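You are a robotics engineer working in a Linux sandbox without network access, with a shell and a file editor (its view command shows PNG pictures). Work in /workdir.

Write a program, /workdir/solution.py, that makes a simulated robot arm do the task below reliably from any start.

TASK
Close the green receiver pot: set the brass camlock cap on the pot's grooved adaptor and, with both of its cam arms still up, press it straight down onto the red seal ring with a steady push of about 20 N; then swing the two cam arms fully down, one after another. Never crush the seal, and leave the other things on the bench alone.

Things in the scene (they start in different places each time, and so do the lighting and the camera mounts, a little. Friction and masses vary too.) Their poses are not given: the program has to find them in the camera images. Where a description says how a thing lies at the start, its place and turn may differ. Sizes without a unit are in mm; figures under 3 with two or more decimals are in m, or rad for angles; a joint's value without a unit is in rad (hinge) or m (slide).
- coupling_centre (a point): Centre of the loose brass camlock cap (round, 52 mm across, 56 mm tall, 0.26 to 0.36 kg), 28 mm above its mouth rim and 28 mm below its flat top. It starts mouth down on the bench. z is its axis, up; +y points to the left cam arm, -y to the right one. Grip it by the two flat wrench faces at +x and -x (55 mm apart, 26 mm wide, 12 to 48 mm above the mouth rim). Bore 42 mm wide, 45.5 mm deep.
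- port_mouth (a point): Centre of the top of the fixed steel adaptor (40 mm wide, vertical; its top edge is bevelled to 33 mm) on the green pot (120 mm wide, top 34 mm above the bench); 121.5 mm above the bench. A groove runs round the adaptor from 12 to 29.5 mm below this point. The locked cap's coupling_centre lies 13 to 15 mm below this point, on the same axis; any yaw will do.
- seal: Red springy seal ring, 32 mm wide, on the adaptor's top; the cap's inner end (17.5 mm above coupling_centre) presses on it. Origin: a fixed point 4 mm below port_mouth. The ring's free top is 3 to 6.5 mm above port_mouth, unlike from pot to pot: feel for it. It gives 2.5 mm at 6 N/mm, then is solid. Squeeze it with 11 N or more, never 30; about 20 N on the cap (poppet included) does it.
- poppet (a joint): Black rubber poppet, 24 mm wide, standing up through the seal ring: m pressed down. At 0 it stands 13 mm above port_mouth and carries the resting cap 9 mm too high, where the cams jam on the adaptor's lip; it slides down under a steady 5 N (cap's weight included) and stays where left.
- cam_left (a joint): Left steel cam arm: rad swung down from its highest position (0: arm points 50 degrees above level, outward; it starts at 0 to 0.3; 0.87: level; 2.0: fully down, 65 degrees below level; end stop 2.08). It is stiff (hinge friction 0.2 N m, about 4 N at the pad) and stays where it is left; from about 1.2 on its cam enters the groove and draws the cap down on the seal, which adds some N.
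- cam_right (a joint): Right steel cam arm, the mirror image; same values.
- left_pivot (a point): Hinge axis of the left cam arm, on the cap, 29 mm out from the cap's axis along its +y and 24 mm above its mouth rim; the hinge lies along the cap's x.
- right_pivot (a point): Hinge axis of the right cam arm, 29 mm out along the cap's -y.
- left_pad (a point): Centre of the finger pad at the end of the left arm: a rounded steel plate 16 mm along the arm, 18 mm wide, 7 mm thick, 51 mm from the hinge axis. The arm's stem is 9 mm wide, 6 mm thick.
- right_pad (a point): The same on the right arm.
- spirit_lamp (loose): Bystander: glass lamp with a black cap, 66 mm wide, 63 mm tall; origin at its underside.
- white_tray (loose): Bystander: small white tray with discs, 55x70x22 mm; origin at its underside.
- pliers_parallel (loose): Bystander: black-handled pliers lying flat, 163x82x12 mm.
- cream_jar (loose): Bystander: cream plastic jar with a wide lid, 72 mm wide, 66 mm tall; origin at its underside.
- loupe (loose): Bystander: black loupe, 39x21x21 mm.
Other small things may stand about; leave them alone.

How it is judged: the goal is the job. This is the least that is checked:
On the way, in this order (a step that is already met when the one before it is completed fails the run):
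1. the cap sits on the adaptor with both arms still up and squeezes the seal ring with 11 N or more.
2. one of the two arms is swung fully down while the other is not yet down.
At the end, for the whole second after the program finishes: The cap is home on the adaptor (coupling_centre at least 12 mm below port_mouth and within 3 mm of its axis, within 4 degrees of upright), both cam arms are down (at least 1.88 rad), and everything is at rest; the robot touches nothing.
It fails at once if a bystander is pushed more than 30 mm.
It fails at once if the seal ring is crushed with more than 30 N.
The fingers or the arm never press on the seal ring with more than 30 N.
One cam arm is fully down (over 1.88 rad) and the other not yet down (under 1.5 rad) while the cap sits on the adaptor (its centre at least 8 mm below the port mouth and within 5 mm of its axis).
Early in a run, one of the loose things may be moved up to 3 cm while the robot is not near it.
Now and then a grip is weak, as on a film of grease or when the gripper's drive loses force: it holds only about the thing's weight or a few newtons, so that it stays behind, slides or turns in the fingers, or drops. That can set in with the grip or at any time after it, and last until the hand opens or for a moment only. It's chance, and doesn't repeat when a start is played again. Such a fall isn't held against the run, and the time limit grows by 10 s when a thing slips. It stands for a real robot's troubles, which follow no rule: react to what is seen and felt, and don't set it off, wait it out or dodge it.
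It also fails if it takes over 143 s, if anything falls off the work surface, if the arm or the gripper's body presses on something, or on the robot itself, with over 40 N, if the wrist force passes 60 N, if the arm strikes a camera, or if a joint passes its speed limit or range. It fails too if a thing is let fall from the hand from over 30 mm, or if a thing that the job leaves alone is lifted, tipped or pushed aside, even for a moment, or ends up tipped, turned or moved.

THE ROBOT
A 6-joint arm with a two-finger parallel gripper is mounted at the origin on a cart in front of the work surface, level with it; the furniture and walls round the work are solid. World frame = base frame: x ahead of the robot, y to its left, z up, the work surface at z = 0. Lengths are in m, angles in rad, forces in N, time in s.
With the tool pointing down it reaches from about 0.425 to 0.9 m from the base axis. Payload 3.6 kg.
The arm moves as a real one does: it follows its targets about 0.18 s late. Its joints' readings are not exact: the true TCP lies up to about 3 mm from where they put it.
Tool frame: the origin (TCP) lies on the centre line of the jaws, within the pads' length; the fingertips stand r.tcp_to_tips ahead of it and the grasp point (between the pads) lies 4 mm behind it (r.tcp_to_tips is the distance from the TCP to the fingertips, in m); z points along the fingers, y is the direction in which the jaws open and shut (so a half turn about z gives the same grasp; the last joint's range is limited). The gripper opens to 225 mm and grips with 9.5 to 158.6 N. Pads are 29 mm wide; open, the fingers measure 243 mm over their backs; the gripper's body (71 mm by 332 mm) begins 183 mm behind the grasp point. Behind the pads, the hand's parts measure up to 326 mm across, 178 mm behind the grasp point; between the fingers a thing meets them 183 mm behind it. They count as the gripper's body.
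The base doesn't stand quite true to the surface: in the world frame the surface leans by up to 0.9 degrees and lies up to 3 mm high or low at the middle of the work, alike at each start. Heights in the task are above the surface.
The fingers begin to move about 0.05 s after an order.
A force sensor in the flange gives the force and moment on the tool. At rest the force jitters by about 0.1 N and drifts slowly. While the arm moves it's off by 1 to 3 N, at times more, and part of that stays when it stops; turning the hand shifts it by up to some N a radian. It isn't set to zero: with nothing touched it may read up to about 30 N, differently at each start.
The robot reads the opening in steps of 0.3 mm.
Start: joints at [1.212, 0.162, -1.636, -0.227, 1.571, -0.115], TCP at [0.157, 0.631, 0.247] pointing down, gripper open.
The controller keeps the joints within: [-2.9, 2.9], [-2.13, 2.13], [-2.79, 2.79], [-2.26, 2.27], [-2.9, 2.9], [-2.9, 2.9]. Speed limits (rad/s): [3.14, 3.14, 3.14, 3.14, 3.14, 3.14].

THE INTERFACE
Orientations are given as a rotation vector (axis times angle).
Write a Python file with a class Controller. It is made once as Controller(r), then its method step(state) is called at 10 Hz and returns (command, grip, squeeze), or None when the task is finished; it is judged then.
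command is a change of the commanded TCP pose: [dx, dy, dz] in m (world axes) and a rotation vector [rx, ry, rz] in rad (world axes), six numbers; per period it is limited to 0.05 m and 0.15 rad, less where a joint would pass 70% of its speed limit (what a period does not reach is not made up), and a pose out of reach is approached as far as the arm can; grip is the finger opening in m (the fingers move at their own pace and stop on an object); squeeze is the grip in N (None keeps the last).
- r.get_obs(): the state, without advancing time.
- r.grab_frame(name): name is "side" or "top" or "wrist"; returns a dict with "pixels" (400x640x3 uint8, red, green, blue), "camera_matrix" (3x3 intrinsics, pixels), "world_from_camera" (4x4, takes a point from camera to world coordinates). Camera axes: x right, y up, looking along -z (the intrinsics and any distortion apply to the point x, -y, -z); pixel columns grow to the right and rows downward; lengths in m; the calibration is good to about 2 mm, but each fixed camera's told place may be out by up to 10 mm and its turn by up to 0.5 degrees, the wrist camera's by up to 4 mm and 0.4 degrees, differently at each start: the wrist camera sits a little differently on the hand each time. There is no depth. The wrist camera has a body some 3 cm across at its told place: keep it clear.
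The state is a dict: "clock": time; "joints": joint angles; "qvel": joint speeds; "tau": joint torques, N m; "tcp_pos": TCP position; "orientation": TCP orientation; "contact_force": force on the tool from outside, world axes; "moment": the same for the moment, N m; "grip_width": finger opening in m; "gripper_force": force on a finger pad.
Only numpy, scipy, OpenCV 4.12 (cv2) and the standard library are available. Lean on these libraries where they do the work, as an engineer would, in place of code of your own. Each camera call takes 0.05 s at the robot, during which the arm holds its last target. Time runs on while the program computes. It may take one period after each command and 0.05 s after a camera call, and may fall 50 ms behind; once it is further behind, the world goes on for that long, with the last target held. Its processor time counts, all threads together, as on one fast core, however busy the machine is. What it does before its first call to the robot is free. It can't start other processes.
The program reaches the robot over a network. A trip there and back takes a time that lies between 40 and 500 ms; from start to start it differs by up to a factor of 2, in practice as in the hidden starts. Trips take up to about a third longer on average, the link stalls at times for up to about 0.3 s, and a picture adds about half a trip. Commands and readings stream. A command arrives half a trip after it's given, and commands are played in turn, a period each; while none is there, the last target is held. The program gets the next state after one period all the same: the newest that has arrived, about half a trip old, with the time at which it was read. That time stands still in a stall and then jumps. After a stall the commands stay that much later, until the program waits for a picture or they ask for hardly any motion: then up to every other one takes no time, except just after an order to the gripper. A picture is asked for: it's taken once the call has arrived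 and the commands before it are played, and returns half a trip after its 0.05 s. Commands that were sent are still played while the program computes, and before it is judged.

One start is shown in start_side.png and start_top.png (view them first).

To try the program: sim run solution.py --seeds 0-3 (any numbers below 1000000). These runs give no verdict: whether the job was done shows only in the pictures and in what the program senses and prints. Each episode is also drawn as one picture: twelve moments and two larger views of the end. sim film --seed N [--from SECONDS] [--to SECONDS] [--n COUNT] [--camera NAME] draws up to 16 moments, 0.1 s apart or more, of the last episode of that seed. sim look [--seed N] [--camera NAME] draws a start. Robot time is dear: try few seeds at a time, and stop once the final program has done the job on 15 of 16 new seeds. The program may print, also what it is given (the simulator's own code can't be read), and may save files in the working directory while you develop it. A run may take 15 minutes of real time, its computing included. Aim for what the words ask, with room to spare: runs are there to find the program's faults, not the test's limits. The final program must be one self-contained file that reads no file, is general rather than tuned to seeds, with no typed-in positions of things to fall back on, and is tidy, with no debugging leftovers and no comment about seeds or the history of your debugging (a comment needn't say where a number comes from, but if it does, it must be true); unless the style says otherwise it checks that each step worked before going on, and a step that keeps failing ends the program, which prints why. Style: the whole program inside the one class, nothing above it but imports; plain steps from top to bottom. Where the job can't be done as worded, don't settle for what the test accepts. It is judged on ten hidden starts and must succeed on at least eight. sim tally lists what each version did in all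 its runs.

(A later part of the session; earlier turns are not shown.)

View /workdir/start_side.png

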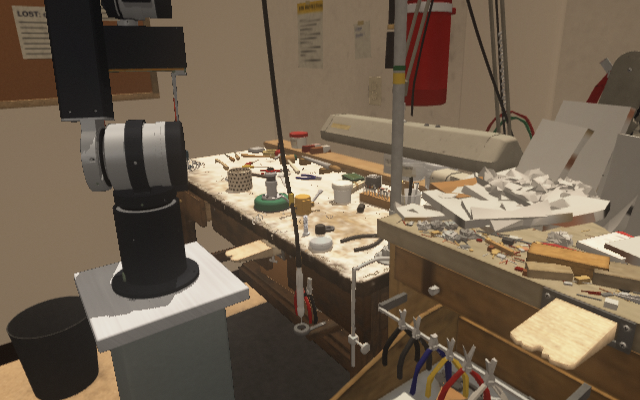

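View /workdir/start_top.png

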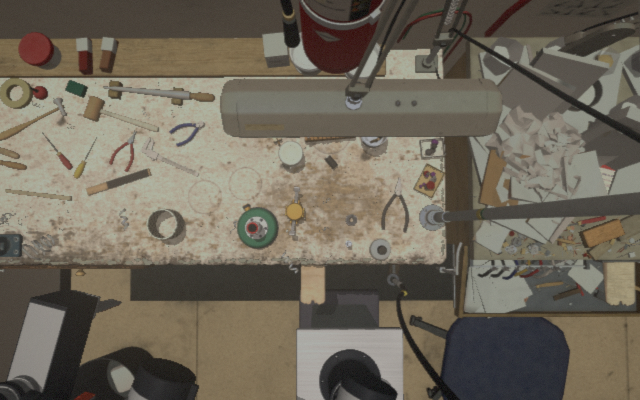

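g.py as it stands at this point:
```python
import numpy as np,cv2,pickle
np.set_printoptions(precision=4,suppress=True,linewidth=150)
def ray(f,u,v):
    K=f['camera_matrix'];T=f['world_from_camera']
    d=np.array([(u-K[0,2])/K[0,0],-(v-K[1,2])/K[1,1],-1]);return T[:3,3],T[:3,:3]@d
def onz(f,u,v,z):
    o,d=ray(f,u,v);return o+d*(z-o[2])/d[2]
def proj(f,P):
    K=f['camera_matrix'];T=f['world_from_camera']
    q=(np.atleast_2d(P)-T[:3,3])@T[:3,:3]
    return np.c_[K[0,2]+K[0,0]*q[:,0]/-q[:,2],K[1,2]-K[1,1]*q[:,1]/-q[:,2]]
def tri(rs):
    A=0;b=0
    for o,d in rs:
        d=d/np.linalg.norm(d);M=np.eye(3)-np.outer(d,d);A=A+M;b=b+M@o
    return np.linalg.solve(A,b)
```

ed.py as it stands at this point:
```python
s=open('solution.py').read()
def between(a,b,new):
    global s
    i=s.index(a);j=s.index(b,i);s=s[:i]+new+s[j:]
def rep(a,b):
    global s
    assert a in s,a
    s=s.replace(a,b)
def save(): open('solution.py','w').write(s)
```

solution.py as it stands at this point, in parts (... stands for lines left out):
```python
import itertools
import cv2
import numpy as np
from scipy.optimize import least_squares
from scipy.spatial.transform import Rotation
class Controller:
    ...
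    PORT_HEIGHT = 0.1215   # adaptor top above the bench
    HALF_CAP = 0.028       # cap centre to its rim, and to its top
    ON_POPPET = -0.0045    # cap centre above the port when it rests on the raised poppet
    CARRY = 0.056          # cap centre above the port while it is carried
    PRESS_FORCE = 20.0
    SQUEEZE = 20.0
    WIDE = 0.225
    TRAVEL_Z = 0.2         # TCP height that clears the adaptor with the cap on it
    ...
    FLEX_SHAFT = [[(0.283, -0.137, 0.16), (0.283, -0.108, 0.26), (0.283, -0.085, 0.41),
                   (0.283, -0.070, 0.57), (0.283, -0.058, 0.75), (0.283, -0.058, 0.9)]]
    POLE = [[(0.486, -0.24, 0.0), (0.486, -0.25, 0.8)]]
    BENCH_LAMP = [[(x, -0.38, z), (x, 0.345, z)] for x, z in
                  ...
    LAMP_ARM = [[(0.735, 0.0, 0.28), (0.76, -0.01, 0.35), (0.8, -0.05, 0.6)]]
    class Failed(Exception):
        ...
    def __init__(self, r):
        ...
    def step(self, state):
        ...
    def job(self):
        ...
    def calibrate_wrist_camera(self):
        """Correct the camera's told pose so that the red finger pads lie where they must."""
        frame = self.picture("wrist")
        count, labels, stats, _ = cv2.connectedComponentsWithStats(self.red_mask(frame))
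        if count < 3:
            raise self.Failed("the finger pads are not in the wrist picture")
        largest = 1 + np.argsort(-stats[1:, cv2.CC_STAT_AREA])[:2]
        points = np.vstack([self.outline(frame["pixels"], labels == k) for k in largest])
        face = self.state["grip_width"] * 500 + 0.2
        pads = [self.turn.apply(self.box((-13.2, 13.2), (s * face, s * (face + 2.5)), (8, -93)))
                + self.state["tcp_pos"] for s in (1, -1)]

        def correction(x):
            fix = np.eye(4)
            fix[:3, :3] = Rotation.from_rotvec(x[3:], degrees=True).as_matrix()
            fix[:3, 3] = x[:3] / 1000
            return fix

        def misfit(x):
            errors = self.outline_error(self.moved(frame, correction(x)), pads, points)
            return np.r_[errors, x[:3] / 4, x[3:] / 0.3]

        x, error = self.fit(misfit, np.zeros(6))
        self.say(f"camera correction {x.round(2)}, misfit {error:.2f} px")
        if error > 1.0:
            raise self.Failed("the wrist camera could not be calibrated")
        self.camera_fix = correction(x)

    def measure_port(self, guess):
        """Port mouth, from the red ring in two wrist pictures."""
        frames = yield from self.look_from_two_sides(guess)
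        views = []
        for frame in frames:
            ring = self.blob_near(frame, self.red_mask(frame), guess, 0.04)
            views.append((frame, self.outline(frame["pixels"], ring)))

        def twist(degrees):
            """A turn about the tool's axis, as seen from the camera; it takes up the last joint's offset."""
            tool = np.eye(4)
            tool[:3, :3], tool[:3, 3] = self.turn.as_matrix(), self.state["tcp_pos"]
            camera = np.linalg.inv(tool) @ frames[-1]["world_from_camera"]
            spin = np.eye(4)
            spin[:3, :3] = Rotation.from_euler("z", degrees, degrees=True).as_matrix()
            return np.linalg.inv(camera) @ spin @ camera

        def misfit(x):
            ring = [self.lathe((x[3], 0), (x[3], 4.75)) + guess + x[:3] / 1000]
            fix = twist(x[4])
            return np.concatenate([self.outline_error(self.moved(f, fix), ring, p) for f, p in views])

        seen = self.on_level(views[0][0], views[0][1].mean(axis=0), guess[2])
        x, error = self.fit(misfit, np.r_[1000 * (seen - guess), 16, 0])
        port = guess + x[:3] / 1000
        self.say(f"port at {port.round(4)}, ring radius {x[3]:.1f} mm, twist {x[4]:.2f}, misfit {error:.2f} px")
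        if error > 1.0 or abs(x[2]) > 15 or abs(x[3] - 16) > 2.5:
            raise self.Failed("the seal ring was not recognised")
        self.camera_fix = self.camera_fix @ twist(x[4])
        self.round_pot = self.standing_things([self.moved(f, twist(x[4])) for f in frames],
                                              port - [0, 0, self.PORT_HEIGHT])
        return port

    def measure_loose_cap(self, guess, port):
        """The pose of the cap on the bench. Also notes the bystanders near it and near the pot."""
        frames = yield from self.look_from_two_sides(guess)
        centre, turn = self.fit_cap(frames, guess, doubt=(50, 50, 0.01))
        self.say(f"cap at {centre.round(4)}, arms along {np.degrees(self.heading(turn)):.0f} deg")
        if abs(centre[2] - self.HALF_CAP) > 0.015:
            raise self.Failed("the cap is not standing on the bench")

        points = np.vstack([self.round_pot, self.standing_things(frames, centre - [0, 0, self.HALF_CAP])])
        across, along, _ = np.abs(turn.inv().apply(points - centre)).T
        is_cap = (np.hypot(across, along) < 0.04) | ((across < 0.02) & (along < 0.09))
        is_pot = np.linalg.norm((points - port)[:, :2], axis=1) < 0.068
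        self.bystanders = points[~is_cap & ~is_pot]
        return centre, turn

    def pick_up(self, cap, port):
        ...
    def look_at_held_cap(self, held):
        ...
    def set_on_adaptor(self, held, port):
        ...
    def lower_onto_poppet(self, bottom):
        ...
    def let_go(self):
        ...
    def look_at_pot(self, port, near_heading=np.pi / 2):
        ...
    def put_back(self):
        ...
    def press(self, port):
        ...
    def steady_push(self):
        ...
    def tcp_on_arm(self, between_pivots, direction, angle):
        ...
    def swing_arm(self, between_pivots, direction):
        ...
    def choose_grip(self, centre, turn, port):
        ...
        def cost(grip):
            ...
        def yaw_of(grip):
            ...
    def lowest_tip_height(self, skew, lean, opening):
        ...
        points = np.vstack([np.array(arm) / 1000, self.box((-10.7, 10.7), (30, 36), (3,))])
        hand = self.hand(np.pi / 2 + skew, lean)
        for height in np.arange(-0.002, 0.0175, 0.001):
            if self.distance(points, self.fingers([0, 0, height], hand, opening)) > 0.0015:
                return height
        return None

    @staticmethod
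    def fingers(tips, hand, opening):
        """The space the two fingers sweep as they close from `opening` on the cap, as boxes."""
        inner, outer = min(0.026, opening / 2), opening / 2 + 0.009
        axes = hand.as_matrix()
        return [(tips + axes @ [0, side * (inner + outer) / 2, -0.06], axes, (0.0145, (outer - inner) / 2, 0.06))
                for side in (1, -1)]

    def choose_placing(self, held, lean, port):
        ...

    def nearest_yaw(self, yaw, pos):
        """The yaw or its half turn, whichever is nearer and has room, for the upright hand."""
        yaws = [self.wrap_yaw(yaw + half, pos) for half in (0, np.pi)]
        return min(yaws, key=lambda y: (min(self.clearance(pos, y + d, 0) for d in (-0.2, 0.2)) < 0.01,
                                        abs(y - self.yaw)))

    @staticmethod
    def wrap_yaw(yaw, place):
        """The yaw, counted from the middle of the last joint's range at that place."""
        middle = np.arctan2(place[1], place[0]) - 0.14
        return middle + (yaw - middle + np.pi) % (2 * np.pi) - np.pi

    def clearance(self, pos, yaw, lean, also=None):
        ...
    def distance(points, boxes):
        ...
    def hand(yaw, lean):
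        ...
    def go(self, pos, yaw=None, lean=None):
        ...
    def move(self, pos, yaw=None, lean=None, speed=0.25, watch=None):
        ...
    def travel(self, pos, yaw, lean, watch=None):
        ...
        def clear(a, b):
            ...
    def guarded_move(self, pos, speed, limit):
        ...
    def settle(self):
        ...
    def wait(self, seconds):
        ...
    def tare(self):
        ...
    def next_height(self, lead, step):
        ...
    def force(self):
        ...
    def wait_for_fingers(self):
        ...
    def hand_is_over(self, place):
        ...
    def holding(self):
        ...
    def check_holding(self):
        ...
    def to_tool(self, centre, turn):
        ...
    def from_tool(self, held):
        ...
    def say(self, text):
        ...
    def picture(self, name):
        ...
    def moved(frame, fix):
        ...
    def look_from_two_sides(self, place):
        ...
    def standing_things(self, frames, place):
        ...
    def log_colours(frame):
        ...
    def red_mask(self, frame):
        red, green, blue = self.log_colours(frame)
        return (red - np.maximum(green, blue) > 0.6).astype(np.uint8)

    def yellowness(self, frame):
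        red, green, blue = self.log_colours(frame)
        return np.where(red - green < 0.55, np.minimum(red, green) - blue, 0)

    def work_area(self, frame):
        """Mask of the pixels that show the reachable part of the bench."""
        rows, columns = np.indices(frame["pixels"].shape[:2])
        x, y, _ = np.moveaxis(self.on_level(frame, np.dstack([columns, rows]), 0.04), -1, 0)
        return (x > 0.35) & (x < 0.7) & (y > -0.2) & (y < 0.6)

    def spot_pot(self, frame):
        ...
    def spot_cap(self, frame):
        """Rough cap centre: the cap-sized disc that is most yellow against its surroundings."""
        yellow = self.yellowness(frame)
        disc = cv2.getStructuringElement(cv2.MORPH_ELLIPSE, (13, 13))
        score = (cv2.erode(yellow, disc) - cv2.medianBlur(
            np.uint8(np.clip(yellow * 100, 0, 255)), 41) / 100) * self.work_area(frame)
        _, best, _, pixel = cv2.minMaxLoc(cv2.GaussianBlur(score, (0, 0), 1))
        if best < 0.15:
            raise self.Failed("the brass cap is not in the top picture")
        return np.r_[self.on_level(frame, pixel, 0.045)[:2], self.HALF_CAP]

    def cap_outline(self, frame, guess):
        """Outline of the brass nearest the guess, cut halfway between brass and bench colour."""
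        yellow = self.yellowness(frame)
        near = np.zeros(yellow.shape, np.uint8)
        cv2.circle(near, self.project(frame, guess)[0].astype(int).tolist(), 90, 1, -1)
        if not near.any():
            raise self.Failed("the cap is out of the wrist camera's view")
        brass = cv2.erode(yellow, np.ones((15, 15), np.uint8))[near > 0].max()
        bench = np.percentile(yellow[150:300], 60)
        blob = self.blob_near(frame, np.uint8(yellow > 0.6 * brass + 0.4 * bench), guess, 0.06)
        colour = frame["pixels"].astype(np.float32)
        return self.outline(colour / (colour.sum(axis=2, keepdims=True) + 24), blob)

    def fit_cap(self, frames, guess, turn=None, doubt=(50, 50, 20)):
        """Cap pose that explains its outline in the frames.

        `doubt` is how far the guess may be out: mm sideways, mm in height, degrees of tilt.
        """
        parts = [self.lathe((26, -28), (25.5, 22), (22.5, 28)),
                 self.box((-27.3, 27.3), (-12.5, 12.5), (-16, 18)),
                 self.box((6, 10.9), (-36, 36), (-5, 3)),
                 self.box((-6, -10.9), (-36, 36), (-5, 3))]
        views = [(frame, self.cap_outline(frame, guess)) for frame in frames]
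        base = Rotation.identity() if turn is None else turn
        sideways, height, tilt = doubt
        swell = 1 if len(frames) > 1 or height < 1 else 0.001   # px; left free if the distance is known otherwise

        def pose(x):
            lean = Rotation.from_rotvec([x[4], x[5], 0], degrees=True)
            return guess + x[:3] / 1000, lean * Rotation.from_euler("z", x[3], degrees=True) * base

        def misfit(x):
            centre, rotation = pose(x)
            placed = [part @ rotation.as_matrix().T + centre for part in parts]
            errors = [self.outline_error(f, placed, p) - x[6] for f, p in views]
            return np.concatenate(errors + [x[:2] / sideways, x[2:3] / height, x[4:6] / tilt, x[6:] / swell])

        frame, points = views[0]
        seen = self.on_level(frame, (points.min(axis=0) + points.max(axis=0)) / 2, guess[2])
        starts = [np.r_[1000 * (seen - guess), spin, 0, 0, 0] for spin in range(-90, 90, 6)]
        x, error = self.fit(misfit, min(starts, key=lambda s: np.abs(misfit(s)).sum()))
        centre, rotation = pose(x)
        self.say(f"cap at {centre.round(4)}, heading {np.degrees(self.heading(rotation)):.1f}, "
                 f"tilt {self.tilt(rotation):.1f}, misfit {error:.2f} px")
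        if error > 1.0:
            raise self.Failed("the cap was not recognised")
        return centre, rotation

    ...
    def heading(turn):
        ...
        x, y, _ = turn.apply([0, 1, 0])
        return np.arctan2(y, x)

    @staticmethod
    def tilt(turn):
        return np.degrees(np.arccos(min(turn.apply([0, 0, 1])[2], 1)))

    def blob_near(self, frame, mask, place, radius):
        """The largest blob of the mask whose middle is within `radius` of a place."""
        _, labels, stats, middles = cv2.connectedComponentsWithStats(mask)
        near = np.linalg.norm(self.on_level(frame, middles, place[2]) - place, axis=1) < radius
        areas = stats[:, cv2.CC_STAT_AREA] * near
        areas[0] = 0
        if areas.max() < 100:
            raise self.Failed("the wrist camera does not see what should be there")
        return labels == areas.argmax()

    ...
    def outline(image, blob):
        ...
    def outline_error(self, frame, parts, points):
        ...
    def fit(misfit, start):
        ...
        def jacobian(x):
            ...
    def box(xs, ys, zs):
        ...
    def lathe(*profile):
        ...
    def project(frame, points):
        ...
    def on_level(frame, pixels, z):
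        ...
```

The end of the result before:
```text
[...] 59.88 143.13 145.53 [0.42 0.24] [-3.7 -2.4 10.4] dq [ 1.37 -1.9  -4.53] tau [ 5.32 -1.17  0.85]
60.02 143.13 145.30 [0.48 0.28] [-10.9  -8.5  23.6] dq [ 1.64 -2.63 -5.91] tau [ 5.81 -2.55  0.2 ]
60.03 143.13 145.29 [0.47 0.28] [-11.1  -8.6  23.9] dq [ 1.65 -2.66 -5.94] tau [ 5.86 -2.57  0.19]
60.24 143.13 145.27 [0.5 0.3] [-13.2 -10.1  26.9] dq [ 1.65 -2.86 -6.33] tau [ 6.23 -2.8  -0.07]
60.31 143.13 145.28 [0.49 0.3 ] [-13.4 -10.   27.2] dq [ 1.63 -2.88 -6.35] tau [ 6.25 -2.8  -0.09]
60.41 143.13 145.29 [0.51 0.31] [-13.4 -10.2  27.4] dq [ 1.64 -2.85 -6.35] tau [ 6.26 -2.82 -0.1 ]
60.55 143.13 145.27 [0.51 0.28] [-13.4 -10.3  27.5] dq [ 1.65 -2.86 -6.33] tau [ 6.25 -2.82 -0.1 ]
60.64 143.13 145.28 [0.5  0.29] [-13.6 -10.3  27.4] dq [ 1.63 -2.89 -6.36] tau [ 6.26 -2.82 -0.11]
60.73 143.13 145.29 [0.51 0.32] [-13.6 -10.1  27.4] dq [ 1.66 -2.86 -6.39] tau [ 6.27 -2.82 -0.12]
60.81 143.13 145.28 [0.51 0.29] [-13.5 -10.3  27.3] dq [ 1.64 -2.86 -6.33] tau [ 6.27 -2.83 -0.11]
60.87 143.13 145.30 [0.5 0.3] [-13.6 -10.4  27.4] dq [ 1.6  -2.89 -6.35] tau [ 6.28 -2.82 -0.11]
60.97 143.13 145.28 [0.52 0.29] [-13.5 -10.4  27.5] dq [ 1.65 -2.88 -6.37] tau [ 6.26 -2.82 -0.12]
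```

```bash
cd /workdir; cat > v2.py <<'E'
from g import *
rows=[]
for tag,i,g in (('7.547',4,(.56,0,.03)),('7.547',5,(.56,0,.03)),('5.980',5,(.445,.02,.028)),('-3.482',7,(.588,.06,.048)),('-17.977',5,(.583,.142,.028))):
    f=pickle.load(open(f'd/run_{tag}.pk','rb'))[0][i];u,v=proj(f,g)[0].astype(int);u=min(u,579);a=f['pixels'][v-60:v+60,u-60:u+60];s=cv2.GaussianBlur(a.astype('f4'),(0,0),.7)
    r=[a[...,::-1]];print(np.percentile(f['pixels'][340:],[5,50]),np.percentile(f['pixels'][:320],[.1,1]))
    for off in (8,-8,-18):
        L=np.log(np.maximum(s+off,4));y=np.minimum(L[...,0],L[...,1])-L[...,2];r.append(cv2.cvtColor(np.uint8(np.clip(y*150,0,255)),8))
    L=np.log(np.maximum(s-8,4));y=L[...,1]-L[...,2]-(L[...,0]-L[...,1])*1.;r.append(cv2.cvtColor(np.uint8(np.clip(y*200,0,255)),8))
    rows.append(cv2.resize(np.hstack(r),None,fx=3,fy=3,interpolation=2))
cv2.imwrite('m.png',np.vstack(rows))
E
python3 v2.py
```

View /workdir/m.png

```text
[ 3. 15.] [ 5. 20.]
[ 3. 15.] [ 3. 19.]
[ 5. 15.] [ 0. 11.]
[20. 26.] [ 0. 22.]
[10. 18.] [0. 6.]
```

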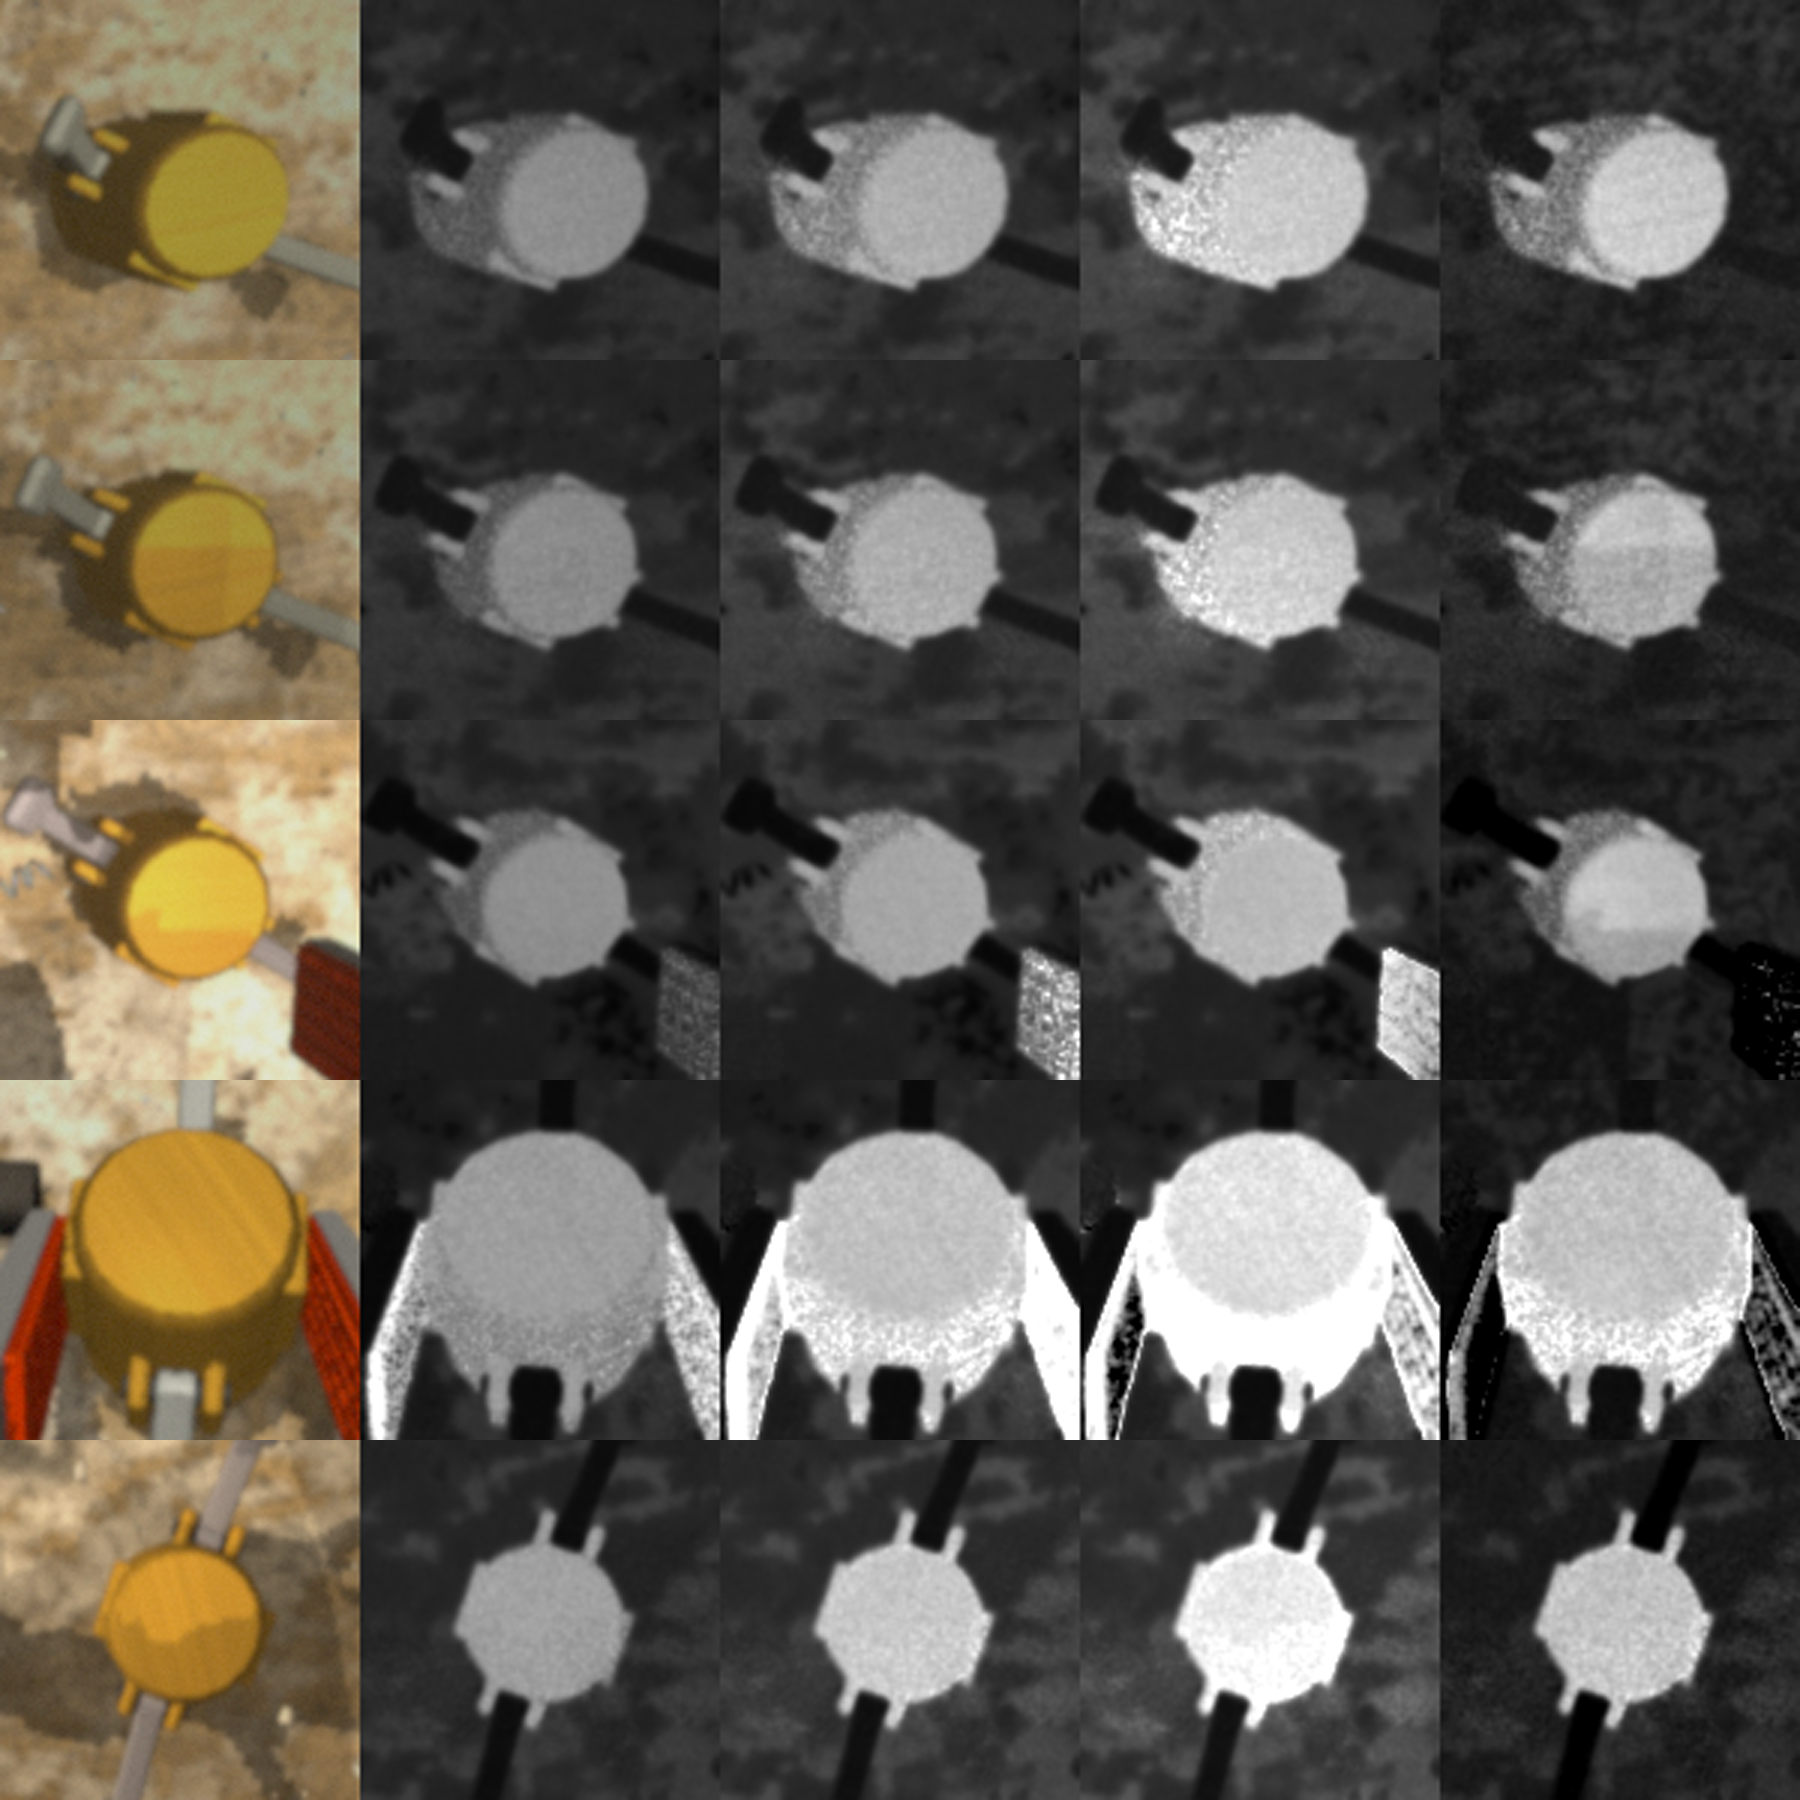

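```bash
cd /workdir; cat > edit6.py <<'E'
from ed import *
between('        count, labels, stats, _ = cv2.connectedComponentsWithStats(self.red_mask','        def correction','''        face = self.state["grip_width"] * 500 + 0.2
        pads = [self.turn.apply(self.box((-13.2, 13.2), (s * face, s * (face + 2.5)), (8, -93)))
                + self.state["tcp_pos"] for s in (1, -1)]
        points = np.vstack([self.red_outline(frame, pad, 14) for pad in pads])

''')
between('        views = []\n        for frame in frames:\n            ring','        def twist','''        views = [(frame, self.red_outline(frame, self.lathe((16, 0)) + guess, 32)) for frame in frames]

''')
between('    @staticmethod\n    def log_colours','    def work_area','''    @staticmethod
    def log_colours(frame, black=-8):
        """Log of red, green and blue above a black level: their differences do not change in shadow."""
        smooth = cv2.GaussianBlur(frame["pixels"].astype(np.float32), (0, 0), 0.7)
        return cv2.split(np.log(np.maximum(smooth - black, 4)))

    def yellowness(self, frame, black=-8):
        """How yellow each pixel is; 0 for red ones."""
        red, green, _ = self.log_colours(frame)
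        is_red = red - green > 0.55
        red, green, blue = self.log_colours(frame, black)
        return np.where(is_red, 0, np.minimum(red, green) - blue)

    def red_outline(self, frame, shape, slack):
        """Outline of the largest red blob within `slack` pixels of where a shape should appear."""
        red, green, blue = self.log_colours(frame)
        redness = np.uint8(np.clip(red - np.maximum(green, blue), 0, 0.9) * 250)
        window = np.zeros_like(redness)
        hull = cv2.convexHull(self.project(frame, shape).astype(np.int32))
        cv2.fillConvexPoly(window, hull, 1)
        cv2.polylines(window, [hull], True, 1, 2 * slack)
        level, _ = cv2.threshold(redness[window > 0], 0, 1, cv2.THRESH_OTSU)
        mask = np.uint8(redness > max(level, 85)) & window
        return self.outline(frame["pixels"], self.largest_blob(mask))

''')
between('        yellow = self.yellowness(frame)\n        near','    def fit_cap','''        yellow = self.yellowness(frame, black=6)
        near = np.zeros(yellow.shape, np.uint8)
        cv2.circle(near, self.project(frame, guess)[0].astype(int).tolist(), 95, 1, -1)
        if not near.any():
            raise self.Failed("the cap is out of the wrist camera's view")
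        brass = cv2.erode(yellow, np.ones((21, 21), np.uint8))[near > 0].max()
        bench = np.percentile(yellow[50:200], 70)
        blob = self.largest_blob(np.uint8(yellow > (brass + bench) / 2) & near)
        colour = np.maximum(frame["pixels"].astype(np.float32) - 6, 1)
        return self.outline(colour / colour.sum(axis=2, keepdims=True), blob)

''')
between('    def blob_near','    @staticmethod\n    def outline','''    def largest_blob(self, mask):
        count, labels, stats, _ = cv2.connectedComponentsWithStats(mask)
        if count < 2 or stats[1:, cv2.CC_STAT_AREA].max() < 100:
            raise self.Failed("the wrist camera does not see what should be there")
        return labels == 1 + stats[1:, cv2.CC_STAT_AREA].argmax()

''')
save()
E
python3 edit6.py; cat > rp.py <<'E'
from g import *
import glob,re,sys,io,contextlib
from scipy.spatial.transform import Rotation as R
from solution import Controller
class Rr: tcp_to_tips=.008
def drive(g):
    try:
        while 1: next(g)
    except StopIteration as e: return e.value
def pose(st): T=np.eye(4);T[:3,:3]=R.from_rotvec(st['orientation']).as_matrix();T[:3,3]=st['tcp_pos'];return T
def load(fn):
    fr,log,said=pickle.load(open(fn,'rb'));c=Controller(Rr());c.say=lambda t:print('   ',t)
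    told=np.linalg.inv(pose(fr[0]['st']))@fr[0]['world_from_camera']
    def get(i):
        c.state=fr[i]['st'];c.turn=R.from_rotvec(c.state['orientation']);return dict(fr[i],world_from_camera=pose(c.state)@told@c.camera_fix)
    c.picture=lambda n:get(0);c.calibrate_wrist_camera()
    def two(i):
        def l(p): return [get(i),get(i+1)];yield
        c.look_from_two_sides=l
    two(2);port=drive(c.measure_port(c.spot_pot(fr[1])));two(4)
    return c,get,fr,said,port
if __name__=='__main__':
  out=[]
  for fn in sorted(glob.glob('d/run_*.pk')):
    print(fn);c,get,fr,said,port=load(fn)
    try: cen,turn=drive(c.measure_loose_cap(c.spot_cap(fr[1]),port))
    except c.Failed as e: print(e);continue
    V=[(get(i),c.cap_outline(get(i),cen),0) for i in (4,5)]
    if fr[6]['name']=='wrist':
        f=get(6);V.append((f,c.cap_outline(f,cen),0));c.fit_cap([f],cen,turn,(20,.01,2))
        if fr[7]['st']['grip_width']<.062:
            f=get(7);c.fit_cap([f],cen+[0,0,.02],turn,(10,10,2));c.fit_cap([f],cen+[0,0,.02],turn,(10,.01,2));V.append((f,c.cap_outline(f,cen+[0,0,.02]),1))
    out.append((cen,turn,V))
  pickle.dump(out,open('d/shape.pk','wb'))
E
python3 rp.py | grep -v 'arms along'; cat > sh.py <<'E'
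from rp import *
from scipy.optimize import least_squares
D=pickle.load(open('d/shape.pk','rb'));c=Controller(Rr())
def parts(g): return [c.lathe((g[0],-28),(g[1],g[2]),(g[3],28)),c.box((-g[4],g[4]),(-g[10],g[10]),(g[12],g[5])),c.box((g[6],g[7]),(-g[8],g[8]),(g[11],g[9])),c.box((-g[6],-g[7]),(-g[8],g[8]),(g[11],g[9]))]
def r1(d,p,g):
    cen,turn,V=d;Q=R.from_euler('x',.7,degrees=True)*R.from_euler('z',p[3],degrees=True)*turn;P=[Q.apply(q)+cen+p[:3]/1000 for q in parts(g)]
    return np.concatenate([c.outline_error(f,[q+k*np.r_[p[4:6]/1000,.0198] for q in P],pts[::2]) for f,pts,k in V]+[p*.01])
g0=np.array([26,26,25,24,27.5,20,6,10.9,36,3,13,-8,-16.]);g=g0.copy();P=np.zeros((len(D),6))
from scipy.sparse import lil_matrix
n=[len(r1(d,np.zeros(6),g)) for d in D];S=lil_matrix((sum(n)+13,13+6*len(D)));S[:,:13]=1
for i in range(len(D)): S[sum(n[:i]):sum(n[:i+1]),13+6*i:19+6*i]=1
r=least_squares(lambda x:np.concatenate([r1(d,x[13+6*i:19+6*i]-50,x[:13]-50) for i,d in enumerate(D)]+[(x[:13]-50-g0)*.5]),np.r_[g,P.ravel()]+50,jac_sparsity=S,diff_step=5e-4,loss='soft_l1',f_scale=.3,max_nfev=60)
print(r.x[:13]-50,np.median(abs(r.fun)));print((r.x[13:]-50).reshape(-1,6))
E
python3 sh.py
```

```text
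d/run_-17.977.pk
    camera correction [-0.96  2.43 -4.15  0.25  0.17  0.08], misfit 0.35 px
    port at [0.597 0.326 0.123], ring radius 15.3 mm, twist 0.66, misfit 0.18 px
    cap at [0.5833 0.1426 0.0287], heading 161.2, tilt 0.0, misfit 0.25 px
    cap at [0.5834 0.1426 0.0287], heading 161.1, tilt 1.1, misfit 0.30 px
    cap at [0.5837 0.1425 0.0497], heading 161.1, tilt 1.9, misfit 0.36 px
    cap at [0.5834 0.1425 0.0487], heading 161.1, tilt 1.8, misfit 0.36 px
d/run_-3.482.pk
    camera correction [ 0.66  1.43  1.06 -0.27 -0.14  0.  ], misfit 0.22 px
    port at [0.5348 0.4065 0.1251], ring radius 15.3 mm, twist 0.51, misfit 0.12 px
    cap at [0.587  0.0624 0.0277], heading 115.9, tilt 0.0, misfit 0.39 px
    cap at [0.5877 0.0602 0.0277], heading 115.5, tilt 2.8, misfit 0.35 px
    cap at [0.5867 0.0618 0.0509], heading 115.8, tilt 7.1, misfit 0.74 px
    cap at [0.5874 0.0605 0.0477], heading 115.8, tilt 6.6, misfit 0.70 px
d/run_-7.364.pk
    camera correction [-1.55  4.32 -3.17  0.03  0.01  0.09], misfit 0.18 px
    port at [0.4676 0.4597 0.1257], ring radius 15.3 mm, twist 0.62, misfit 0.17 px
    cap at [0.6392 0.072  0.0267], heading 66.4, tilt 0.0, misfit 0.41 px
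    cap at [0.6396 0.0724 0.0267], heading 66.5, tilt 1.1, misfit 0.25 px
    cap at [0.6394 0.0725 0.0461], heading 66.4, tilt 1.3, misfit 0.41 px
    cap at [0.6395 0.0725 0.0467], heading 66.3, tilt 1.4, misfit 0.40 px
d/run_-7.897.pk
    camera correction [-1.93  2.67  1.9   0.14 -0.14 -0.33], misfit 0.25 px
    port at [0.4495 0.406  0.1238], ring radius 15.2 mm, twist 0.56, misfit 0.18 px
    cap at [0.4234 0.2037 0.0287], heading 116.9, tilt 0.0, misfit 0.36 px
    cap at [0.4229 0.2041 0.0287], heading 116.7, tilt 1.3, misfit 0.28 px
    cap at [0.4235 0.203  0.0515], heading 116.7, tilt 2.6, misfit 0.47 px
    cap at [0.423  0.2037 0.0487], heading 116.7, tilt 2.3, misfit 0.47 px
d/run_0.826.pk
    camera correction [-0.51 -2.1  -1.79 -0.04  0.05  0.13], misfit 0.18 px
    port at [0.497  0.3089 0.1239], ring radius 15.3 mm, twist 0.44, misfit 0.17 px
    cap at [0.5936 0.0145 0.0241], heading 89.8, tilt 0.0, misfit 0.45 px
    cap at [0.5948 0.0137 0.0241], heading 89.7, tilt 1.9, misfit 0.28 px
    cap at [0.5946 0.0135 0.0438], heading 90.2, tilt 1.7, misfit 0.45 px
    cap at [0.5946 0.0135 0.0441], heading 90.2, tilt 2.1, misfit 0.41 px
d/run_3.007.pk
    camera correction [-1.1   3.75  0.79 -0.24 -0.13 -0.19], misfit 0.20 px
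    port at [0.4285 0.2783 0.1228], ring radius 15.1 mm, twist 0.56, misfit 0.21 px
    cap at [0.5866 0.2034 0.0299], heading 72.6, tilt 0.0, misfit 0.33 px
    cap at [0.5866 0.2035 0.0299], heading 72.6, tilt 0.9, misfit 0.27 px
d/run_5.339.pk
    camera correction [-0.5   0.93 -4.08  0.05 -0.04 -0.07], misfit 0.18 px
    port at [0.5851 0.2581 0.1245], ring radius 15.2 mm, twist 0.64, misfit 0.18 px
    cap at [0.5801 0.0598 0.0277], heading 125.8, tilt 0.0, misfit 0.43 px
    cap at [0.5811 0.0582 0.0277], heading 125.6, tilt 0.7, misfit 0.34 px
    cap at [0.5806 0.0588 0.0498], heading 125.4, tilt 0.9, misfit 0.40 px
    cap at [0.5808 0.0583 0.0477], heading 125.3, tilt 0.8, misfit 0.42 px
d/run_5.980.pk
    camera correction [-0.27 -0.29 -2.37 -0.25  0.01 -0.3 ], misfit 0.21 px
    port at [0.5168 0.2345 0.1232], ring radius 15.2 mm, twist -0.42, misfit 0.14 px
    cap at [0.4501 0.0233 0.0269], heading 60.1, tilt 0.0, misfit 0.75 px
d/run_6.846.pk
    camera correction [-2.11  3.73 -1.61  0.08 -0.13 -0.3 ], misfit 0.18 px
    port at [0.4424 0.3497 0.122 ], ring radius 15.2 mm, twist 0.68, misfit 0.17 px
    cap at [0.5011 0.0958 0.0279], heading 113.9, tilt 0.0, misfit 0.31 px
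    cap at [0.5018 0.0956 0.0279], heading 113.8, tilt 1.3, misfit 0.31 px
    cap at [0.5019 0.0954 0.0496], heading 113.5, tilt 2.1, misfit 0.32 px
    cap at [0.5017 0.0957 0.0479], heading 113.5, tilt 2.0, misfit 0.31 px
d/run_7.547.pk
    camera correction [ 0.26  3.84 -2.77  0.11  0.19  0.  ], misfit 0.21 px
    port at [0.4724 0.4307 0.1261], ring radius 15.3 mm, twist 0.50, misfit 0.14 px
    cap at [0.5585 0.0004 0.0245], heading 65.5, tilt 0.0, misfit 0.56 px
[ 26.351   25.3054  14.9281  16.3696  27.0707  11.383    5.9187  10.8616  36.2509  -5.8004  12.2554 -11.2046 -22.2575] 0.4335428995288382
[[ 0.0801 -0.0525  7.9892 -0.0505  0.2722 -0.178 ]
 [ 0.1511 -0.5416  7.387   0.0569 -0.0601 -0.7418]
 [ 0.1161  0.0786  6.9279  0.0196  0.1189  0.1752]
 [-0.2777  0.1421  6.8036 -0.1672 -0.1574 -0.1051]
 [ 0.4011 -0.0299  8.0035  0.1286  0.46   -1.0456]
 [-0.0201  0.0236  6.753  -0.0487  0.      0.    ]
 [ 0.3308 -0.6152  7.6594 -0.3497  0.3687 -0.8642]
 [ 0.0437  0.5016  7.6645 -0.2578  0.      0.    ]
 [ 0.2351 -0.0782  7.24   -0.0991  0.2611 -0.0956]
 [ 0.1465  0.5097  8.1799  0.142   0.      0.    ]]
```

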